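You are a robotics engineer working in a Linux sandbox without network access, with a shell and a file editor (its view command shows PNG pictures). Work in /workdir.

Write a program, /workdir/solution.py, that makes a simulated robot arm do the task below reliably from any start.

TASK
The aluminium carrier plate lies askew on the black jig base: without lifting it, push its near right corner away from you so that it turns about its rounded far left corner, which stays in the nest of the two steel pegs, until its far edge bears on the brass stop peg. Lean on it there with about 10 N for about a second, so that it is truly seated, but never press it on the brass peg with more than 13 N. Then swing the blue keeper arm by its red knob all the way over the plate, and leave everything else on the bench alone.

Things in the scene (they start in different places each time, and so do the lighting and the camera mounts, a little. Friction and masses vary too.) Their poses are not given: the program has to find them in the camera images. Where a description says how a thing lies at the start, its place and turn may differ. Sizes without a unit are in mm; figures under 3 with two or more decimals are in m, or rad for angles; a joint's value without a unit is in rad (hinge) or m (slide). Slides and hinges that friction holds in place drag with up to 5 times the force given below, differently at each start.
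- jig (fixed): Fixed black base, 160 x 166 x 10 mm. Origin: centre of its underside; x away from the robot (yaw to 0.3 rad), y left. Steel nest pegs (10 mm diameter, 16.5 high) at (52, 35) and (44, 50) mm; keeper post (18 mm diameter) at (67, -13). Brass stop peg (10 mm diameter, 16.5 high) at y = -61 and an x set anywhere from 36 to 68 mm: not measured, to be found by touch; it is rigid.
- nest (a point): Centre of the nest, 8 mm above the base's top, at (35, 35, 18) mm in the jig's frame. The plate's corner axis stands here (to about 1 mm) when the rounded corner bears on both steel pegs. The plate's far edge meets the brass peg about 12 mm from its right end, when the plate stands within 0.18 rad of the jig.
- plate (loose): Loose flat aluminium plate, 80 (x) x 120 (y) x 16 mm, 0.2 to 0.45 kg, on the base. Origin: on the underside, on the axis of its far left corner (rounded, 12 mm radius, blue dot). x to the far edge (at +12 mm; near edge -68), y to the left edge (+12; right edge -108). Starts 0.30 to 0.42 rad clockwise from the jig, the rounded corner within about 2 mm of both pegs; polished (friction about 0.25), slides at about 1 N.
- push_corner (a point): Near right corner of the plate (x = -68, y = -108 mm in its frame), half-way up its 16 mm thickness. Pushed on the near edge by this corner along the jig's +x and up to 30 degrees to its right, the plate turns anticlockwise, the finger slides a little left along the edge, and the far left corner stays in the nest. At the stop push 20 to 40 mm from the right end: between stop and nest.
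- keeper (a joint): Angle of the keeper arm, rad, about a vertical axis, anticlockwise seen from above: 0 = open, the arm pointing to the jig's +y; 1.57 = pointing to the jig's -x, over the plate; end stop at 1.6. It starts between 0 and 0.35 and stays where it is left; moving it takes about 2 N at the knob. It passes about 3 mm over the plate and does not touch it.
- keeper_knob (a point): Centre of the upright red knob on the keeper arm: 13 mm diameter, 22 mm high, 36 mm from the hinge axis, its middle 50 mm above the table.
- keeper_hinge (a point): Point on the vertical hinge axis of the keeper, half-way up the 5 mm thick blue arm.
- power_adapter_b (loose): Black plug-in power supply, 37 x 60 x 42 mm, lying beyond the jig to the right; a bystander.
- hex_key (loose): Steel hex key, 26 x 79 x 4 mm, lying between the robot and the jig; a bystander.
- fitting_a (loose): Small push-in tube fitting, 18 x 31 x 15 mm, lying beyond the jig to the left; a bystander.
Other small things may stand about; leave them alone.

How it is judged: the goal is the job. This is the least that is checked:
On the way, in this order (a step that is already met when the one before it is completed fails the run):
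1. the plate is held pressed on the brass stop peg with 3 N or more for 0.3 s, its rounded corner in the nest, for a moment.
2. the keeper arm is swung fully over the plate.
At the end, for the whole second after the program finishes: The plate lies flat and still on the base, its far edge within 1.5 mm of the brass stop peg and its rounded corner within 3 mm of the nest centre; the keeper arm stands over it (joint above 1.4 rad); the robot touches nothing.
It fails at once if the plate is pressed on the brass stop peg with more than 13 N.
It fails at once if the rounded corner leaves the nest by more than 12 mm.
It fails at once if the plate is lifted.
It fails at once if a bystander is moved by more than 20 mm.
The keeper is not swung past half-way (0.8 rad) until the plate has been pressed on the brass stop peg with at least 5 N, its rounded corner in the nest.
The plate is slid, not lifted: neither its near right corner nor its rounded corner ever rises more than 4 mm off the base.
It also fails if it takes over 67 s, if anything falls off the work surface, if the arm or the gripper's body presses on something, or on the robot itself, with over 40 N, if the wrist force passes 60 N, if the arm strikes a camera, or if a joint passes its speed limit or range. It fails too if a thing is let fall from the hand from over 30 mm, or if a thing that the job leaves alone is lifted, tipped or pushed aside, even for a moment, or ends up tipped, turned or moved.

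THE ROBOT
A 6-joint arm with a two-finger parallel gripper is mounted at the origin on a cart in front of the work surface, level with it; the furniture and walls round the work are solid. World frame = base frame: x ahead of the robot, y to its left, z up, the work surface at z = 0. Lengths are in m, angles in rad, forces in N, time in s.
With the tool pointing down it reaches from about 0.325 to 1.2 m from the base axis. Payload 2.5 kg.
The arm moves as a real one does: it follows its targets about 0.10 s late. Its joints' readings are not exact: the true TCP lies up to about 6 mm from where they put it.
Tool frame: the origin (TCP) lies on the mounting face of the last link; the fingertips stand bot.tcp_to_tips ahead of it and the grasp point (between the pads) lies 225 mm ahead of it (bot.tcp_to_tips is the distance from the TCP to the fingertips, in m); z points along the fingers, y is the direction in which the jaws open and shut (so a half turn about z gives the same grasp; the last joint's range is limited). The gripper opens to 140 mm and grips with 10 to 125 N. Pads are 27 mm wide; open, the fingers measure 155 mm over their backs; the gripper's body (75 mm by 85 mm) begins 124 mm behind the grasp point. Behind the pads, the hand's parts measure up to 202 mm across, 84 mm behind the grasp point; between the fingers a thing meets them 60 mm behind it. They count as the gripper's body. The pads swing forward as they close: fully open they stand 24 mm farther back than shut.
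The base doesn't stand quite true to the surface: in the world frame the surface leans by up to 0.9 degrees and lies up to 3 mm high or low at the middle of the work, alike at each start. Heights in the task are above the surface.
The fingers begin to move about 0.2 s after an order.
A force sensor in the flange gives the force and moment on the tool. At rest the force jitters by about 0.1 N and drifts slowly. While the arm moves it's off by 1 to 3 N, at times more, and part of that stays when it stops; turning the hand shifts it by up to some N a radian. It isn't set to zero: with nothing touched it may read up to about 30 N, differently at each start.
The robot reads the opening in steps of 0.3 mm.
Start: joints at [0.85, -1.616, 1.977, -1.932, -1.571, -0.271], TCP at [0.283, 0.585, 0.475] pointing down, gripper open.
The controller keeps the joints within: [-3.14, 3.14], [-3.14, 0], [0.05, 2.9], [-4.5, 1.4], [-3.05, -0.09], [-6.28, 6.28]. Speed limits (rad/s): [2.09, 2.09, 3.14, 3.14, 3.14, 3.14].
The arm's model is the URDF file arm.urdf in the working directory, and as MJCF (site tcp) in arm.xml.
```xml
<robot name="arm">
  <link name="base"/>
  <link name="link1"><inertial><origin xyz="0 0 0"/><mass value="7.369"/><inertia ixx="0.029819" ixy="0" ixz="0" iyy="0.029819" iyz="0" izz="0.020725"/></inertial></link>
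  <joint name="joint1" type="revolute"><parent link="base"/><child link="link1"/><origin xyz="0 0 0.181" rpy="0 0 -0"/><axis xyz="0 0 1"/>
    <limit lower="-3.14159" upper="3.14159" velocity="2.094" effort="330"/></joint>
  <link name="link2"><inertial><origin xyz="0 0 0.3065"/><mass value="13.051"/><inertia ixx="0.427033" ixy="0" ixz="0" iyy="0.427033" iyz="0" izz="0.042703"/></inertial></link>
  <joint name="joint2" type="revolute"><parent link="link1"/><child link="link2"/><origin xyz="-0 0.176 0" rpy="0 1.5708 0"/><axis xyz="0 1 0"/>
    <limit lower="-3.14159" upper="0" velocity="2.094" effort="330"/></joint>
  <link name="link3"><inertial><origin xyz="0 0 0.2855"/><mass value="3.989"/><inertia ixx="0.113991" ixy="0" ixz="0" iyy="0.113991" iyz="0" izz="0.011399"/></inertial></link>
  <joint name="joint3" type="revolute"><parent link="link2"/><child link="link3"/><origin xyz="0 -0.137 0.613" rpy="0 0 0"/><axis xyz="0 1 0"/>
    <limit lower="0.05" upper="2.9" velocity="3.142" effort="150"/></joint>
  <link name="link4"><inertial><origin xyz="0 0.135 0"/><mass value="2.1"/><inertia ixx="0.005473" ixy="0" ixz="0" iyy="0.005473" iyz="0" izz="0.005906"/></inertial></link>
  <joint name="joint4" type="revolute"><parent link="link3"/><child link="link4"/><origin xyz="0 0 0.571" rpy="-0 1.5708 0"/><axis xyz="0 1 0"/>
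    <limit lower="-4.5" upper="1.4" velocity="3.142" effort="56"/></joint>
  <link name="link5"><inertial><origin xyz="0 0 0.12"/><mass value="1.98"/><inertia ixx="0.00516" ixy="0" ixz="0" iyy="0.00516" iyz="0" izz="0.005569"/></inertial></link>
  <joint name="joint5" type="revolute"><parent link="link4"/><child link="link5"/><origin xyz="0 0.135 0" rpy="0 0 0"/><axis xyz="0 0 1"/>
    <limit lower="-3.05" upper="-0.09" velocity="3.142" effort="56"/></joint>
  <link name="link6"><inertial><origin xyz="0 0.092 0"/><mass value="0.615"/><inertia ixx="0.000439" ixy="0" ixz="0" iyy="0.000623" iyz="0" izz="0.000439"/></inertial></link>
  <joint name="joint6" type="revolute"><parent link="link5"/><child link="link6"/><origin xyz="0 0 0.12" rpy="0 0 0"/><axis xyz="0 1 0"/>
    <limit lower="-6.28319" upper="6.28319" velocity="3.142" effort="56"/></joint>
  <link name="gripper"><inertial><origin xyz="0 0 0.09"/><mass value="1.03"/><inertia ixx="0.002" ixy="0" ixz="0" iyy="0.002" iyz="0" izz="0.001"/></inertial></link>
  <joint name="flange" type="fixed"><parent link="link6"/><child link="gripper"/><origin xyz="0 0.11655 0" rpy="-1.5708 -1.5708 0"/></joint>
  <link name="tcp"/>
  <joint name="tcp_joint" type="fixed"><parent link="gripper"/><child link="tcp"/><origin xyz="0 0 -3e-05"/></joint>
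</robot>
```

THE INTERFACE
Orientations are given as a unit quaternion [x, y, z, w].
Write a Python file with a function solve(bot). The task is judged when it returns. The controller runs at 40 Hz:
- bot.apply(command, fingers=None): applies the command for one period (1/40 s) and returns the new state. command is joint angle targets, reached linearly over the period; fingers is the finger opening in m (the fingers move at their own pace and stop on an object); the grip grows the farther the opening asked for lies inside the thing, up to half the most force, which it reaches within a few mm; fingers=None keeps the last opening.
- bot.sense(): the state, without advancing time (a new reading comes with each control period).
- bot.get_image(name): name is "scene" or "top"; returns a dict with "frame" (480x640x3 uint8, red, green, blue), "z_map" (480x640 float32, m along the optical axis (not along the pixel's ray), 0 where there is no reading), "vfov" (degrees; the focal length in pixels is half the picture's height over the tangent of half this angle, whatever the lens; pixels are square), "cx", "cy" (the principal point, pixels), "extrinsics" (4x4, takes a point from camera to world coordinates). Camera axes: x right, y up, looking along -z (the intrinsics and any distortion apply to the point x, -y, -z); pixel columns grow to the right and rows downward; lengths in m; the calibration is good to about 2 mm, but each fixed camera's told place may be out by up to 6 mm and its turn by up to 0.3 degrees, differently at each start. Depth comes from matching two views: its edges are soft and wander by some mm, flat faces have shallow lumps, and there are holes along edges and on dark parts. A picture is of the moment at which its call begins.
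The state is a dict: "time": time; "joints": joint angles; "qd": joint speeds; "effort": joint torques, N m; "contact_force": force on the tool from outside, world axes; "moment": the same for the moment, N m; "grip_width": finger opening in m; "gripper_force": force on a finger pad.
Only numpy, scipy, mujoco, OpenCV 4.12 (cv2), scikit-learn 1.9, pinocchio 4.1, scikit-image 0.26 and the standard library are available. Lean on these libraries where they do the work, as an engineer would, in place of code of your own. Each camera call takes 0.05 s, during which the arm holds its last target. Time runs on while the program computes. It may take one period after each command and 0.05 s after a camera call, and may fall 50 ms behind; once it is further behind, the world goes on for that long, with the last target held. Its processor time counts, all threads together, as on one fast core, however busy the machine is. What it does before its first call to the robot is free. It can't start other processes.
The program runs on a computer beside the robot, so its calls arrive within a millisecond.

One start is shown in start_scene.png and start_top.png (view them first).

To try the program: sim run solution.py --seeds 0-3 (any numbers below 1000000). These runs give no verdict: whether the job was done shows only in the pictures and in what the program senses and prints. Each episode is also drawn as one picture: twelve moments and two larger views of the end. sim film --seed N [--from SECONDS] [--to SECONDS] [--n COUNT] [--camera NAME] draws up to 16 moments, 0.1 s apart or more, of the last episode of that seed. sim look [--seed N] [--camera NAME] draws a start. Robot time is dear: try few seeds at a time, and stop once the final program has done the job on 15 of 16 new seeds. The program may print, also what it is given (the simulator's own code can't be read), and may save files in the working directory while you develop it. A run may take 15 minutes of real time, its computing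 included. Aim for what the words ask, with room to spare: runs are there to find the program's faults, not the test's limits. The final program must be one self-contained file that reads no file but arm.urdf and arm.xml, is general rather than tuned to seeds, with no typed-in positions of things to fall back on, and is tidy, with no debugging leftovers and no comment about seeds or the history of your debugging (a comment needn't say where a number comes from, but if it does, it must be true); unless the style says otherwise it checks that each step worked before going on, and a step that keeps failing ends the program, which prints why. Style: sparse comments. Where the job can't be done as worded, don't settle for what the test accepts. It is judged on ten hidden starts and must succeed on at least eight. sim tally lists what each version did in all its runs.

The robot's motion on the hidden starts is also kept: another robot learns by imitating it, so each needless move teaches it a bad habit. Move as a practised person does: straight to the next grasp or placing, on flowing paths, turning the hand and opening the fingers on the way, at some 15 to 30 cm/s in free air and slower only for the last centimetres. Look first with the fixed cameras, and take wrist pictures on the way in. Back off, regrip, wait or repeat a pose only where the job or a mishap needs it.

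View /workdir/start_scene.png

View /workdir/start_top.png

```bash
cd /workdir; ls -la; cat arm.xml; sim --help; sim run --help; sim look --help; sim film --help; nproc
```

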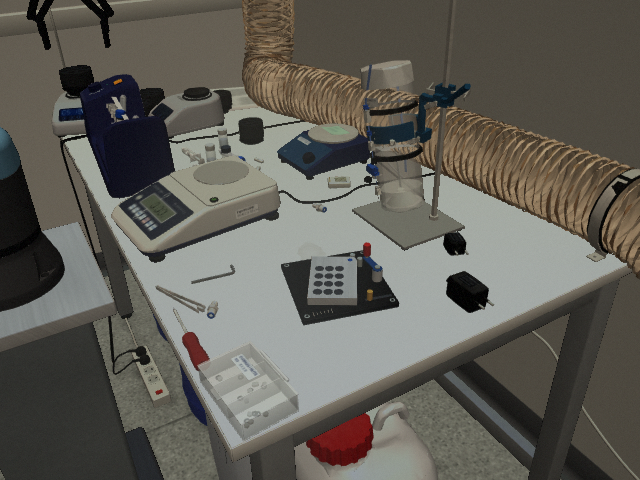

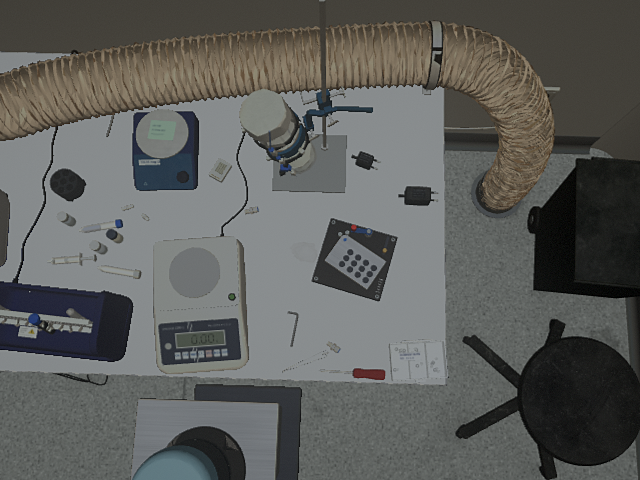

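```text
total 944
drwxr-xr-x  3 agent agent   4096 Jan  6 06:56 .
drwxr-xr-x 23 root  root    4096 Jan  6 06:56 ..
-rw-r--r--  1 agent agent   2861 Jan  1  1970 arm.urdf
-rw-r--r--  1 agent agent   1915 Jan  1  1970 arm.xml
drwxr-xr-x  2 agent agent   4096 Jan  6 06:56 pics
-rw-r--r--  1 agent agent 494960 Jan  1  1970 start_scene.png
-rw-r--r--  1 agent agent 449847 Jan  1  1970 start_top.png
<mujoco model="arm">
  <compiler angle="radian" eulerseq="XYZ"/>
  <worldbody>
    <body name="link1" pos="0 0 0.181" euler="0 0 -0">
      <joint name="joint1" axis="0 0 1" range="-3.14159 3.14159" armature="7.39"/>
      <inertial pos="0 0 0" mass="7.369" fullinertia="0.029819 0.029819 0.020725 0 0 0"/>
      <body name="link2" pos="-0 0.176 0" euler="0 1.5708 0">
        <joint name="joint2" axis="0 1 0" range="-3.14159 0" armature="7.4"/>
        <inertial pos="0 0 0.3065" mass="13.051" fullinertia="0.427033 0.427033 0.042703 0 0 0"/>
        <body name="link3" pos="0 -0.137 0.613" euler="0 0 0">
          <joint name="joint3" axis="0 1 0" range="0.05 2.9" armature="2.78"/>
          <inertial pos="0 0 0.2855" mass="3.989" fullinertia="0.113991 0.113991 0.011399 0 0 0"/>
          <body name="link4" pos="0 0 0.571" euler="-0 1.5708 0">
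            <joint name="joint4" axis="0 1 0" range="-4.5 1.4" armature="0.849"/>
            <inertial pos="0 0.135 0" mass="2.1" fullinertia="0.005473 0.005473 0.005906 0 0 0"/>
            <body name="link5" pos="0 0.135 0" euler="0 0 0">
              <joint name="joint5" axis="0 0 1" range="-3.05 -0.09" armature="0.84"/>
              <inertial pos="0 0 0.12" mass="1.98" fullinertia="0.00516 0.00516 0.005569 0 0 0"/>
              <body name="link6" pos="0 0 0.12" euler="0 0 0">
                <joint name="joint6" axis="0 1 0" range="-6.28319 6.28319" armature="0.833"/>
                <inertial pos="0 0.092 0" mass="0.615" fullinertia="0.000439 0.000623 0.000439 0 0 0"/>
                <body name="gripper" pos="0 0.11655 0" euler="-1.5708 -1.5708 0">
                  <inertial pos="0 0 0.090" mass="1.03" diaginertia="0.002 0.002 0.001"/>
                  <site name="tcp" pos="0 0 -3e-05"/>
                </body>
              </body>
            </body>
          </body>
        </body>
      </body>
    </body>
  </worldbody>
</mujoco>usage: sim [-h] {run,look,film,tally} ...

positional arguments:
  {run,look,film,tally}

options:
  -h, --help            show this help message and exit
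usage: sim run [-h] [--seeds SEEDS] [--film] program

positional arguments:
  program

options:
  -h, --help     show this help message and exit
  --seeds SEEDS
  --film
usage: sim look [-h] [--seed SEED] [--camera CAMERA]

options:
  -h, --help       show this help message and exit
  --seed SEED
  --camera CAMERA
usage: sim film [-h] [--seed SEED] [--from START] [--to STOP] [--n N]
                [--camera CAMERA]

options:
  -h, --help       show this help message and exit
  --seed SEED
  --from START
  --to STOP
  --n N
  --camera CAMERA
4
```

```bash
cd /workdir; mkdir -p data; cat > grab.py <<'E'
import numpy as np, pickle, time
def solve(bot):
    s=bot.sense()
    d={'s':s,'tips':bot.tcp_to_tips}
    for n in ('top','scene'):
        d[n]=[bot.get_image(n) for _ in range(3)]
    print(s, bot.tcp_to_tips, [a for a in dir(bot) if a[0]!='_'])
    for n in ('top','scene'):
        i=d[n][0]; print({k:v for k,v in i.items() if k not in('frame','z_map')})
    pickle.dump(d,open('/workdir/data/g_%d.pkl'%(time.time()*1000),'wb'))
E
sim run grab.py --seeds 0-5; ls data pics
```

```text
seed 0: ran (1.6 s)
  peaks (forces smoothed over 0.04 s; joint_speed as a share of its limit): {'wrist_N': 0.03, 'joint_speed': 0.0}
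  printed:
    {'time': 0.0, 'joints': array([ 0.84998615, -1.6163074 ,  1.97742611, -1.93189472, -1.57080019,
           -0.27103572]), 'qd': array([ 8.76890438e-04, -4.11085657e-04, -1.03791916e-03, -8.65295494e-04,
           -1.09471606e-03, -7.14083555e-05]), 'effort': array([ 1.86805782e-01, -4.00197081e+01, -4.47138580e+01, -4.26697732e+00,
           -5.83492363e-03,  5.57120999e-03]), 'contact_force': array([  5.87137791,  11.10120155, -18.58280084]), 'moment': array([ 0.25919121, -0.33366411, -0.11662   ]), 'gripper_force': 0.0, 'grip_width': 0.14012} 0.2439 ['IKError', 'apply', 'get_image', 'sense', 'tcp_to_tips']
    {'vfov': 44.69432867987863, 'cx': 328.69015204950307, 'cy': 252.67949907979784, 'extrinsics': array([[ 0.00257623,  0.98089362, -0.1945278 ,  0.23370879],
           [-0.99999539,  0.00221451, -0.00207695, -0.23959494],
           [-0.00160649,  0.19453225,  0.98089481,  1.349965  ],
           [ 0.        ,  0.        ,  0.        ,  1.        ]])}
    {'vfov': 45.239885399956115, 'cx': 318.51121299336194, 'cy': 235.44796001406516, 'extrinsics': array([[ 0.88295735,  0.26778983, -0.38558388,  0.08672926],
           [-0.46870115,  0.45638519, -0.75632783, -1.00430239],
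           [-0.02656213,  0.84852882,  0.52848206,  0.57671726],
           [ 0.        ,  0.        ,  0.        ,  1.        ]])}
seed 1: ran (1.6 s)
  peaks (forces smoothed over 0.04 s; joint_speed as a share of its limit): {'wrist_N': 0.03, 'joint_speed': 0.0}
  printed:
    {'time': 0.0, 'joints': array([ 0.85000286, -1.6162921 ,  1.97740282, -1.93191135, -1.57079547,
           -0.27099154]), 'qd': array([-0.0001308 ,  0.00029927, -0.000823  , -0.00031947,  0.00170939,
            0.00120007]), 'effort': array([ 1.89822947e-01, -4.00379529e+01, -4.47069717e+01, -4.26491108e+00,
            9.53987820e-03,  1.29624393e-02]), 'contact_force': array([  1.60243229, -10.71399426,  -4.79535818]), 'moment': array([-0.10589951,  0.05102607, -0.13758237]), 'gripper_force': 0.0, 'grip_width': 0.14012} 0.2439 ['IKError', 'apply', 'get_image', 'sense', 'tcp_to_tips']
    {'vfov': 44.69432867987863, 'cx': 328.69015204950307, 'cy': 252.67949907979784, 'extrinsics': array([[-1.90591068e-02,  9.85187710e-01, -1.70416920e-01,
             2.33500334e-01],
           [-9.99818203e-01, -1.88753732e-02,  2.69841892e-03,
            -2.50267466e-01],
           [-5.58233807e-04,  1.70437368e-01,  9.85368353e-01,
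             1.34543768e+00],
           [ 0.00000000e+00,  0.00000000e+00,  0.00000000e+00,
             1.00000000e+00]])}
    {'vfov': 45.239885399956115, 'cx': 318.51121299336194, 'cy': 235.44796001406516, 'extrinsics': array([[ 0.88197813,  0.24968234, -0.39971653,  0.10289107],
           [-0.47128904,  0.4652755 , -0.74926987, -0.98592851],
           [-0.00110115,  0.84922166,  0.52803537,  0.57951506],
           [ 0.        ,  0.        ,  0.        ,  1.        ]])}
seed 2: ran (1.6 s)
  peaks (forces smoothed over 0.04 s; joint_speed as a share of its limit): {'wrist_N': 0.03, 'joint_speed': 0.0}
  printed:
    {'time': 0.0, 'joints': array([ 0.85002534, -1.61629152,  1.97741356, -1.93189628, -1.57081364,
           -0.27097814]), 'qd': array([-0.00031252, -0.00061054,  0.00134803,  0.00026695,  0.0010033 ,
           -0.0011429 ]), 'effort': array([ 1.86855765e-01, -4.00502173e+01, -4.47144017e+01, -4.26725469e+00,
           -4.57244615e-03, -1.00164226e-02]), 'contact_force': array([ -0.44062908,  -3.97507979, -15.98209206]), 'moment': array([ 0.16023232,  0.20598669, -0.05453105]), 'gripper_force': 0.0, 'grip_width': 0.14012} 0.2439 ['IKError', 'apply', 'get_image', 'sense', 'tcp_to_tips']
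    {'vfov': 44.69432867987863, 'cx': 328.69015204950307, 'cy': 252.67949907979784, 'extrinsics': array([[-0.02893693,  0.98139768, -0.18979267,  0.21967424],
           [-0.99950466, -0.03075867, -0.00665932, -0.25790762],
           [-0.01237321,  0.18950596,  0.98180161,  1.37422941],
           [ 0.        ,  0.        ,  0.        ,  1.        ]])}
    {'vfov': 45.239885399956115, 'cx': 318.51121299336194, 'cy': 235.44796001406516, 'extrinsics': array([[ 0.88666706,  0.24389935, -0.39285448,  0.08203512],
           [-0.46237611,  0.47768361, -0.74701185, -1.00463677],
           [ 0.00546444,  0.84399732,  0.53631955,  0.58529224],
           [ 0.        ,  0.        ,  0.        ,  1.        ]])}
seed 3: ran (1.6 s)
  peaks (forces smoothed over 0.04 s; joint_speed as a share of its limit): {'wrist_N': 0.03, 'joint_speed': 0.0}
  printed:
    {'time': 0.0, 'joints': array([ 0.85000914, -1.61629453,  1.97739688, -1.93189818, -1.57077299,
           -0.27100034]), 'qd': array([-0.0005525 ,  0.00077047,  0.00058084,  0.00055702, -0.00016754,
           -0.0008007 ]), 'effort': array([ 1.75210735e-01, -4.00708226e+01, -4.47175362e+01, -4.25164525e+00,
            1.99312511e-03, -1.98940624e-03]), 'contact_force': array([5.27962465, 0.0757579 , 0.68248684]), 'moment': array([-0.00065363, -0.06995743, -0.02939176]), 'gripper_force': 0.0, 'grip_width': 0.14012} 0.2439 ['IKError', 'apply', 'get_image', 'sense', 'tcp_to_tips']
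    {'vfov': 44.69432867987863, 'cx': 328.69015204950307, 'cy': 252.67949907979784, 'extrinsics': array([[-0.0122972 ,  0.98406219, -0.17739894,  0.23494174],
           [-0.99988372, -0.01370172, -0.00669434, -0.25831346],
           [-0.00901831,  0.17729599,  0.98411625,  1.36919653],
           [ 0.        ,  0.        ,  0.        ,  1.        ]])}
    {'vfov': 45.239885399956115, 'cx': 318.51121299336194, 'cy': 235.44796001406516, 'extrinsics': array([[ 0.89936913,  0.21176811, -0.38247801,  0.09157347],
           [-0.4365156 ,  0.48354529, -0.75870817, -0.99297789],
           [ 0.02427524,  0.84931633,  0.52732579,  0.58963548],
           [ 0.        ,  0.        ,  0.        ,  1.        ]])}
seed 4: ran (1.6 s)
  peaks (forces smoothed over 0.04 s; joint_speed as a share of its limit): {'wrist_N': 0.03, 'joint_speed': 0.0}
  printed:
    {'time': 0.0, 'joints': array([ 0.85000679, -1.61629139,  1.97740884, -1.93188479, -1.57079198,
           -0.27100148]), 'qd': array([-1.10623983e-05,  3.87458552e-04,  6.88534225e-06, -9.09270040e-04,
           -5.52242715e-04,  2.75221938e-04]), 'effort': array([ 1.84429323e-01, -4.00610125e+01, -4.47175985e+01, -4.26173717e+00,
           -1.70153496e-02, -7.60785895e-03]), 'contact_force': array([-13.24978696,  -1.19641265,  -3.95714803]), 'moment': array([ 0.00965768,  0.40920931, -0.14364056]), 'gripper_force': 0.0, 'grip_width': 0.14012} 0.2439 ['IKError', 'apply', 'get_image', 'sense', 'tcp_to_tips']
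    {'vfov': 44.69432867987863, 'cx': 328.69015204950307, 'cy': 252.67949907979784, 'extrinsics': array([[-0.03194085,  0.97980372, -0.19739417,  0.23539648],
           [-0.99948723, -0.03175572,  0.00410399, -0.25105566],
           [-0.00224729,  0.19742404,  0.98031561,  1.34196744],
           [ 0.        ,  0.        ,  0.        ,  1.        ]])}
    {'vfov': 45.239885399956115, 'cx': 318.51121299336194, 'cy': 235.44796001406516, 'extrinsics': array([[ 0.88345214,  0.25812479, -0.39100372,  0.09749902],
           [-0.46850121,  0.49445303, -0.73213579, -0.9815607 ],
           [ 0.00435058,  0.82999265,  0.55775736,  0.60091707],
           [ 0.        ,  0.        ,  0.        ,  1.        ]])}
seed 5: ran (1.6 s)
  peaks (forces smoothed over 0.04 s; joint_speed as a share of its limit): {'wrist_N': 0.03, 'joint_speed': 0.0}
  printed:
    {'time': 0.0, 'joints': array([ 0.8500104 , -1.6163091 ,  1.9774045 , -1.93192365, -1.57078881,
           -0.27102247]), 'qd': array([ 5.44167129e-04,  1.58029894e-03, -2.89060440e-04, -1.55942806e-03,
            5.69444601e-04, -9.43200180e-05]), 'effort': array([ 1.85805556e-01, -4.00865129e+01, -4.47315343e+01, -4.25532438e+00,
           -2.07496273e-02,  6.48339341e-03]), 'contact_force': array([  2.46394674, -13.02944511,  -2.57526959]), 'moment': array([-0.79343101, -0.25777145,  0.53681531]), 'gripper_force': 0.0, 'grip_width': 0.14012} 0.2439 ['IKError', 'apply', 'get_image', 'sense', 'tcp_to_tips']
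    {'vfov': 44.69432867987863, 'cx': 328.69015204950307, 'cy': 252.67949907979784, 'extrinsics': array([[-3.84897094e-02,  9.78405470e-01, -2.03079486e-01,
             2.08678090e-01],
           [-9.99230724e-01, -3.92141801e-02,  4.56628491e-04,
            -2.51615722e-01],
           [-7.51682773e-03,  2.02940838e-01,  9.79162149e-01,
             1.37327409e+00],
           [ 0.00000000e+00,  0.00000000e+00,  0.00000000e+00,
             1.00000000e+00]])}
    {'vfov': 45.239885399956115, 'cx': 318.51121299336194, 'cy': 235.44796001406516, 'extrinsics': array([[ 0.87319566,  0.25862281, -0.41309028,  0.09173152],
           [-0.48723051,  0.44296477, -0.75258797, -0.97628062],
           [-0.01165197,  0.85842673,  0.51280384,  0.57933336],
           [ 0.        ,  0.        ,  0.        ,  1.        ]])}
6 run
data:
g_1799218629021.pkl
g_1799218629065.pkl
g_1799218629298.pkl
g_1799218629401.pkl
g_1799218634481.pkl
g_1799218634524.pkl

pics:
```

```bash
cd /workdir; cat > viz.py <<'E'
import numpy as np, pickle, glob, cv2
fs=sorted(glob.glob('data/g_*.pkl'))
def proj(im,P):
    T=np.linalg.inv(im['extrinsics']); c=P@T[:3,:3].T+T[:3,3]
    f=240/np.tan(np.radians(im['vfov'])/2)
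    return np.stack([im['cx']+f*c[...,0]/-c[...,2], im['cy']-f*c[...,1]/-c[...,2]],-1)
def cloud(im):
    f=240/np.tan(np.radians(im['vfov'])/2); v,u=np.mgrid[:480,:640]; z=im['z_map']
    c=np.stack([(u-im['cx'])/f*z,-(v-im['cy'])/f*z,-z],-1); T=im['extrinsics']
    return c@T[:3,:3].T+T[:3,3]
if __name__=='__main__':
  rows=[];full=[]
  for fn in fs:
    d=pickle.load(open(fn,'rb')); r=[]
    full.append(d['top'][0]['frame'])
    for n,w in(('top',65),('scene',85)):
        im=d[n][0]; u,v=proj(im,np.array([.5,-.31,0.01])).astype(int)
        sl=np.s_[v-w:v+w,u-w:u+w]
        r.append(cv2.resize(im['frame'][sl],(480,480),interpolation=cv2.INTER_CUBIC))
        h=cloud(im)[...,2]; c=cv2.applyColorMap(np.clip((h+.01)/.06*255,0,255).astype('u1'),cv2.COLORMAP_TURBO)[...,::-1].copy(); c[im['z_map']==0]=0
        r.append(cv2.resize(c[sl],(480,480),interpolation=cv2.INTER_NEAREST))
    rows.append(np.hstack(r))
  cv2.imwrite('a.png',np.vstack(rows[:3])[...,::-1]);cv2.imwrite('b.png',np.vstack(rows[3:6])[...,::-1])
  cv2.imwrite('c.png',np.vstack([np.hstack(full[:3]),np.hstack(full[3:6])])[...,::-1])
E
python viz.py
```

View /workdir/a.png

View /workdir/c.png

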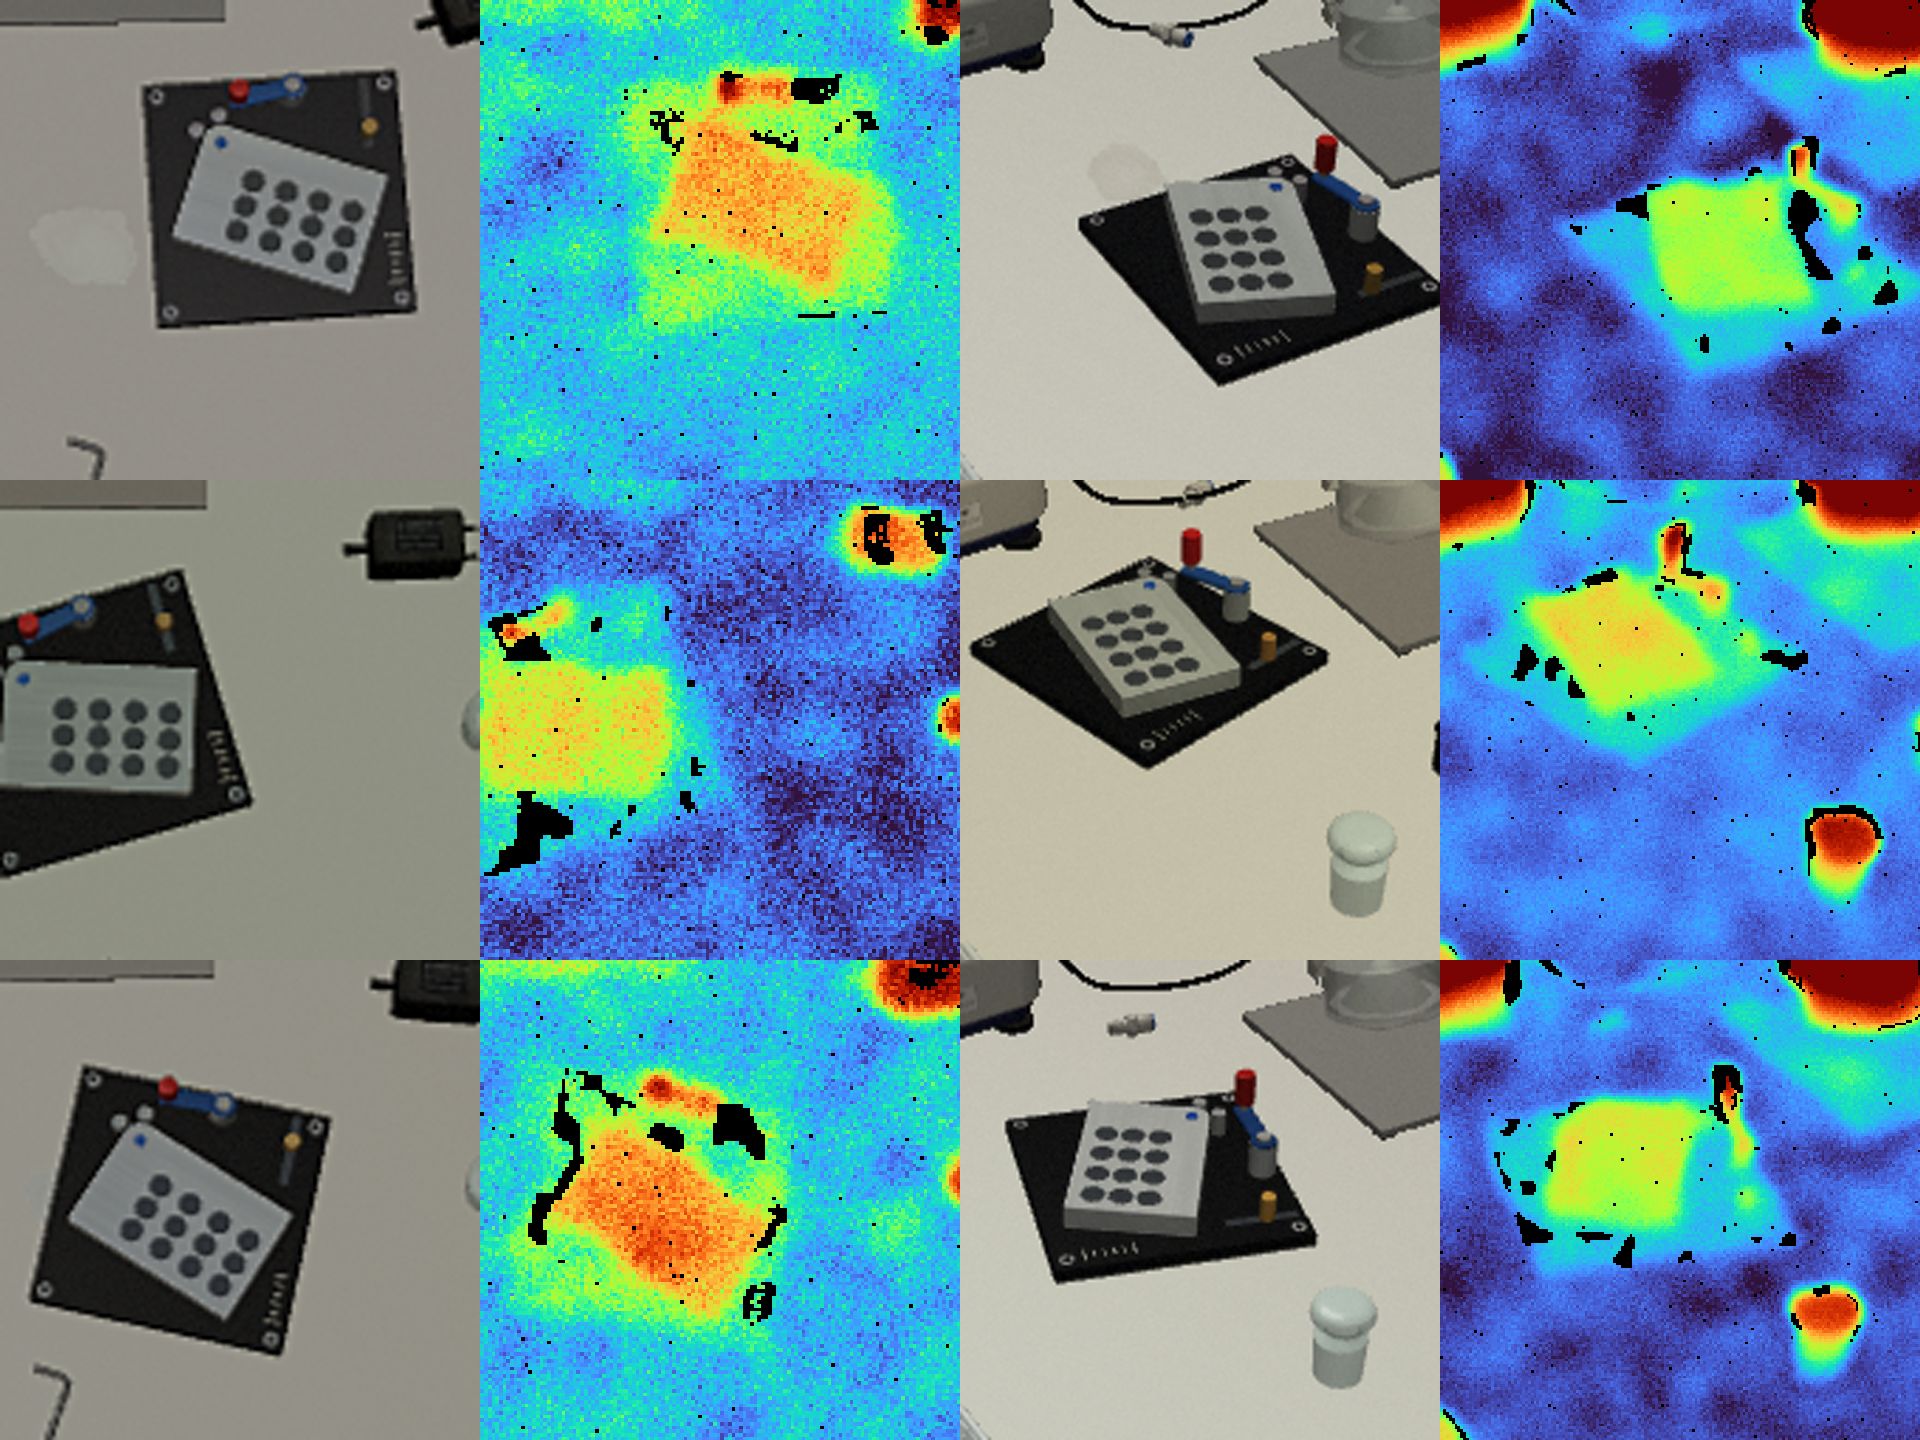

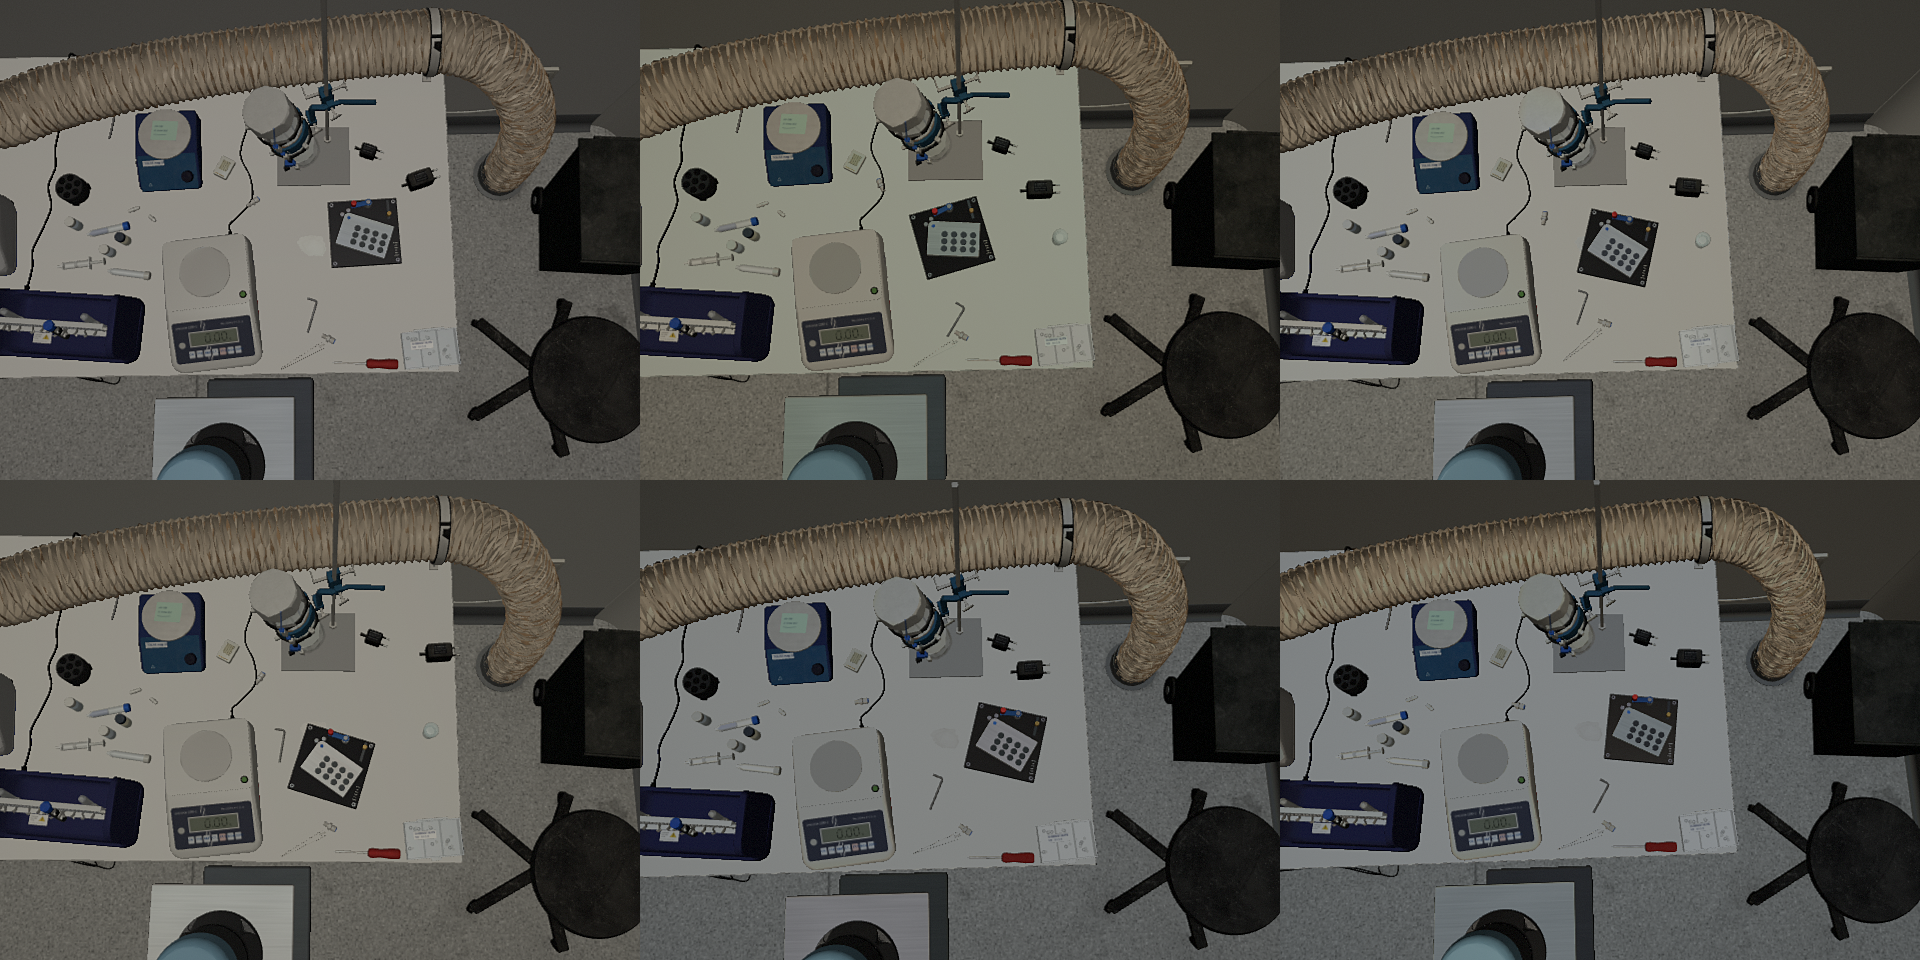

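```bash
cd /workdir; cat > percep.py <<'E'
import cv2
import mujoco
import numpy as np
from scipy.interpolate import CubicSpline
from scipy.ndimage import gaussian_filter1d, map_coordinates
from scipy.optimize import least_squares
from scipy.spatial.transform import Rotation

cv2.setNumThreads(1)

DT = 1 / 40

# Jig frame
BASE = np.array([[80, 83], [-80, 83], [-80, -83], [80, -83]]) / 1000
BASE_TOP = 0.010
NEST = np.array([0.035, 0.035])
STOP_Y, STOP_X_RANGE, PEG_RADIUS, PEG_TOP = -0.061, (0.036, 0.068), 0.005, 0.0265
HINGE = np.array([0.067, -0.013])
KNOB_ARM, KNOB_RADIUS, KNOB_Z, KNOB_HEIGHT = 0.036, 0.0065, 0.050, 0.022
KEEPER_END = 1.6
# Plate frame
FAR, NEAR, LEFT, RIGHT = 0.012, -0.068, 0.012, -0.108
PLATE = np.array([[FAR, LEFT], [NEAR, LEFT], [NEAR, RIGHT], [FAR, RIGHT]])
PLATE_TOP = 0.026


class Failure(Exception):
    pass


def rot(a):
    return np.array([[np.cos(a), -np.sin(a)], [np.sin(a), np.cos(a)]])


def unit(a):
    return np.array([np.cos(a), np.sin(a)])


def place(pose, xy):
    """Points given in the frame pose = (x, y, yaw), in the parent frame."""
    return np.asarray(xy) @ rot(pose[2]).T + pose[:2]


def local(pose, xy):
    return (np.asarray(xy) - pose[:2]) @ rot(pose[2])


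def at_height(xy, z):
    xy = np.asarray(xy, float)
    return np.concatenate([xy, np.broadcast_to(z, xy.shape[:-1])[..., None]], -1)


def knob_xy(angle):
    return HINGE + KNOB_ARM * np.stack([-np.sin(angle), np.cos(angle)], -1)


class View:
    def __init__(self, image):
        self.rgb = image["frame"].astype(np.float32)
        self.grey = self.rgb.mean(2)
        self.depth = image["z_map"]
        self.focal = self.grey.shape[0] / 2 / np.tan(np.radians(image["vfov"]) / 2)
        self.centre = np.array([image["cx"], image["cy"]])
        pose = np.asarray(image["extrinsics"])
        self.axes, self.eye = pose[:3, :3] * [1, -1, -1], pose[:3, 3]

    def project(self, points):
        c = (points - self.eye) @ self.axes
        return self.centre + self.focal * c[..., :2] / c[..., 2:]

    def rays(self, pixels):
        return at_height((pixels - self.centre) / self.focal, 1.0) @ self.axes.T

    def on_plane(self, pixels, z):
        rays = self.rays(pixels)
        return self.eye + rays * (z - self.eye[2]) / rays[..., 2:]

    def sample(self, layer, points):
        uv = self.project(points)
        return map_coordinates(layer, [uv[..., 1], uv[..., 0]], order=1, mode="nearest")


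def search_jig(view):
    """Rough jig pose, by matching a drawing of it against a plan view of the bench."""
    cell, half = 0.004, 26
    xs, ys = np.arange(0.15, 1.1, cell), np.arange(-0.9, 0.9, cell)
    plan = view.sample(view.grey, at_height(np.stack(np.meshgrid(xs, ys, indexing="ij"), -1), BASE_TOP))
    ticks = np.arange(-half, half + 1) * cell
    grid = np.stack(np.meshgrid(ticks, ticks, indexing="ij"), -1)
    best = (-1, None)
    for yaw in np.arange(-0.4, 0.41, 0.08):
        in_jig = grid @ rot(yaw)
        in_plate = local(np.r_[NEST, -0.36], in_jig)
        drawing = 1 - np.all(np.abs(in_jig) < BASE[0], -1).astype(np.float32)
        drawing[np.all((in_plate < PLATE[0]) & (in_plate > PLATE[2]), -1)] = 0.7
        score = cv2.matchTemplate(plan, drawing, cv2.TM_CCOEFF_NORMED)
        i, j = np.unravel_index(score.argmax(), score.shape)
        if score[i, j] > best[0]:
            best = (score[i, j], np.array([xs[i + half], ys[j + half], yaw]))
    view.score=best[0]
    if best[0] < 0.6:
        raise Failure("the jig is not to be seen")
    return best[1]


def fit_outline(view, pose, corners, top, bottom, sign):
    """Refine a block's pose on its edges; sign is +1 if it is darker than its surroundings.

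    Returns the pose and the share of the outline that agrees with it."""
    along = np.linspace(0.12, 0.88, 24)[:, None]
    points, normals = [], []
    for a, b in zip(corners, np.roll(corners, -1, 0)):
        points.append(a + along * (b - a))
        normals.append(np.tile(rot(-np.pi / 2) @ (b - a) / np.linalg.norm(b - a), (len(along), 1)))
    points, normals = np.vstack(points), np.vstack(normals)
    for reach in (0.012, 0.006, 0.004):
        xy, out = place(pose, points), normals @ rot(pose[2]).T
        facing = np.sum((view.eye[:2] - xy) * out, 1) > 0
        z = np.where(facing, bottom, top)
        steps = np.arange(-reach, reach, 0.00025)
        lines = at_height(xy[:, None] + steps[:, None] * out[:, None], z[:, None])
        slope = sign * gaussian_filter1d(view.sample(view.grey, lines), 4, axis=1, order=1)
        found = xy + steps[slope.argmax(1), None] * out
        fit = least_squares(lambda p: np.sum((local(p, found) - points) * normals, 1), pose,
                            loss="cauchy", f_scale=0.001)
        pose = fit.x
    return pose, np.mean(np.abs(fit.fun) < 0.0015)
E
cat > t1.py <<'E'
from percep import *
import viz,pickle,time
np.set_printoptions(precision=4,suppress=True,linewidth=150)
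for fn in viz.fs:
    d=pickle.load(open(fn,'rb')); t=time.process_time()
    top,sc=View(d['top'][0]),View(d['scene'][0])
    j0=search_jig(top)
    for v in(top,sc):
        j,q=fit_outline(v,j0,BASE,BASE_TOP,0,1); j,q=fit_outline(v,j,BASE,BASE_TOP,0,1)
        p,q2=fit_outline(v,np.r_[place(j,NEST),j[2]-.36],PLATE,PLATE_TOP,BASE_TOP if v is sc else PLATE_TOP,-1)
        print(j,round(q,2),local(j,p[:2]),round(p[2]-j[2],3),round(q2,2))
        j0=j
    print(top.score,time.process_time()-t)
d=pickle.load(open(viz.fs[0],'rb'))
H=np.zeros((260,340))
for n in('top','scene'):
    P=viz.cloud(d[n][0])[d[n][0]['z_map']>0]; i=((1.2-P[:,0])/.005).astype(int); j=((.9-P[:,1])/.005).astype(int)
    k=(i>=0)&(i<260)&(j>=0)&(j<340); np.maximum.at(H,(i[k],j[k]),P[k,2])
im=cv2.resize(cv2.applyColorMap(np.clip(H/.5*255,0,255).astype('u1'),cv2.COLORMAP_TURBO),None,fx=4,fy=4,interpolation=0)
for x in np.arange(0,1.2,.1): cv2.line(im,(0,int((1.2-x)*800)),(1360,int((1.2-x)*800)),(99,99,99)); cv2.putText(im,'%.1f'%x,(0,int((1.2-x)*800)),0,.5,(255,255,255))
for y in np.arange(-.8,.9,.1): cv2.line(im,(int((.9-y)*800),0),(int((.9-y)*800),1040),(99,99,99)); cv2.putText(im,'%.1f'%y,(int((.9-y)*800),15),0,.5,(255,255,255))
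cv2.imwrite('a.png',im)
m=mujoco.MjModel.from_xml_path('arm.xml');dd=mujoco.MjData(m);dd.qpos[:]=d['s']['joints'];mujoco.mj_kinematics(m,dd);print(dd.site_xpos,dd.site_xmat.reshape(3,3))
for x in np.arange(.3,.5,.05):
  for y in (.0,.1,.2,.3,.4,.5,.6): print(round(H[int((1.2-x)/.005)-5:int((1.2-x)/.005)+5,int((.9-y)/.005)-10:int((.9-y)/.005)+10].max(),2),end=' ')
  print(x)
E
python t1.py
```

View /workdir/a.png

```text
[ 0.5293 -0.3331  0.0512] 1.0 [0.0342 0.0345] -0.374 1.0
[ 0.5266 -0.3301  0.051 ] 0.55 [0.0336 0.0339] -0.379 0.77
0.8735092 0.15551664899999995
[ 0.5032 -0.2143  0.2687] 0.99 [0.0343 0.0343] -0.33 0.99
[ 0.5096 -0.2228  0.2667] 0.79 [0.0338 0.0343] -0.331 0.85
0.8871783 0.23659544899999996
[ 0.4975 -0.2703 -0.2486] 0.97 [0.0336 0.0342] -0.353 1.0
[ 0.4891 -0.2681 -0.2468] 0.78 [0.0338 0.0337] -0.36 0.75
0.897562 0.11692391999999985
[ 0.423  -0.2428 -0.295 ] 0.98 [0.0345 0.0344] -0.323 1.0
[ 0.4209 -0.2389 -0.2962] 0.82 [0.0347 0.0346] -0.319 0.74
0.85627896 0.16627079999999994
[ 0.4806 -0.3411 -0.2568] 0.92 [0.034  0.0346] -0.313 1.0
[ 0.4813 -0.346  -0.2556] 0.84 [0.034  0.0348] -0.31 0.82
0.8591223 0.2030552849999998
[ 0.4994 -0.3294 -0.1325] 0.97 [0.0337 0.0339] -0.342 0.99
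[ 0.4982 -0.3302 -0.1314] 0.64 [0.0335 0.0339] -0.34 0.79
0.86579615 0.08755679599999988
[[0.2826 0.5854 0.4751]] [[ 0.4348  0.9005 -0.    ]
 [ 0.9005 -0.4348  0.    ]
 [-0.     -0.     -1.    ]]
0.09 0.08 0.18 0.17 0.15 0.15 0.15 0.3
0.1 0.09 0.18 0.15 0.16 0.17 0.32 0.35
0.11 0.11 0.13 0.11 0.08 0.16 0.16 0.39999999999999997
0.11 0.1 0.04 0.04 0.03 0.07 0.07 0.44999999999999996
```

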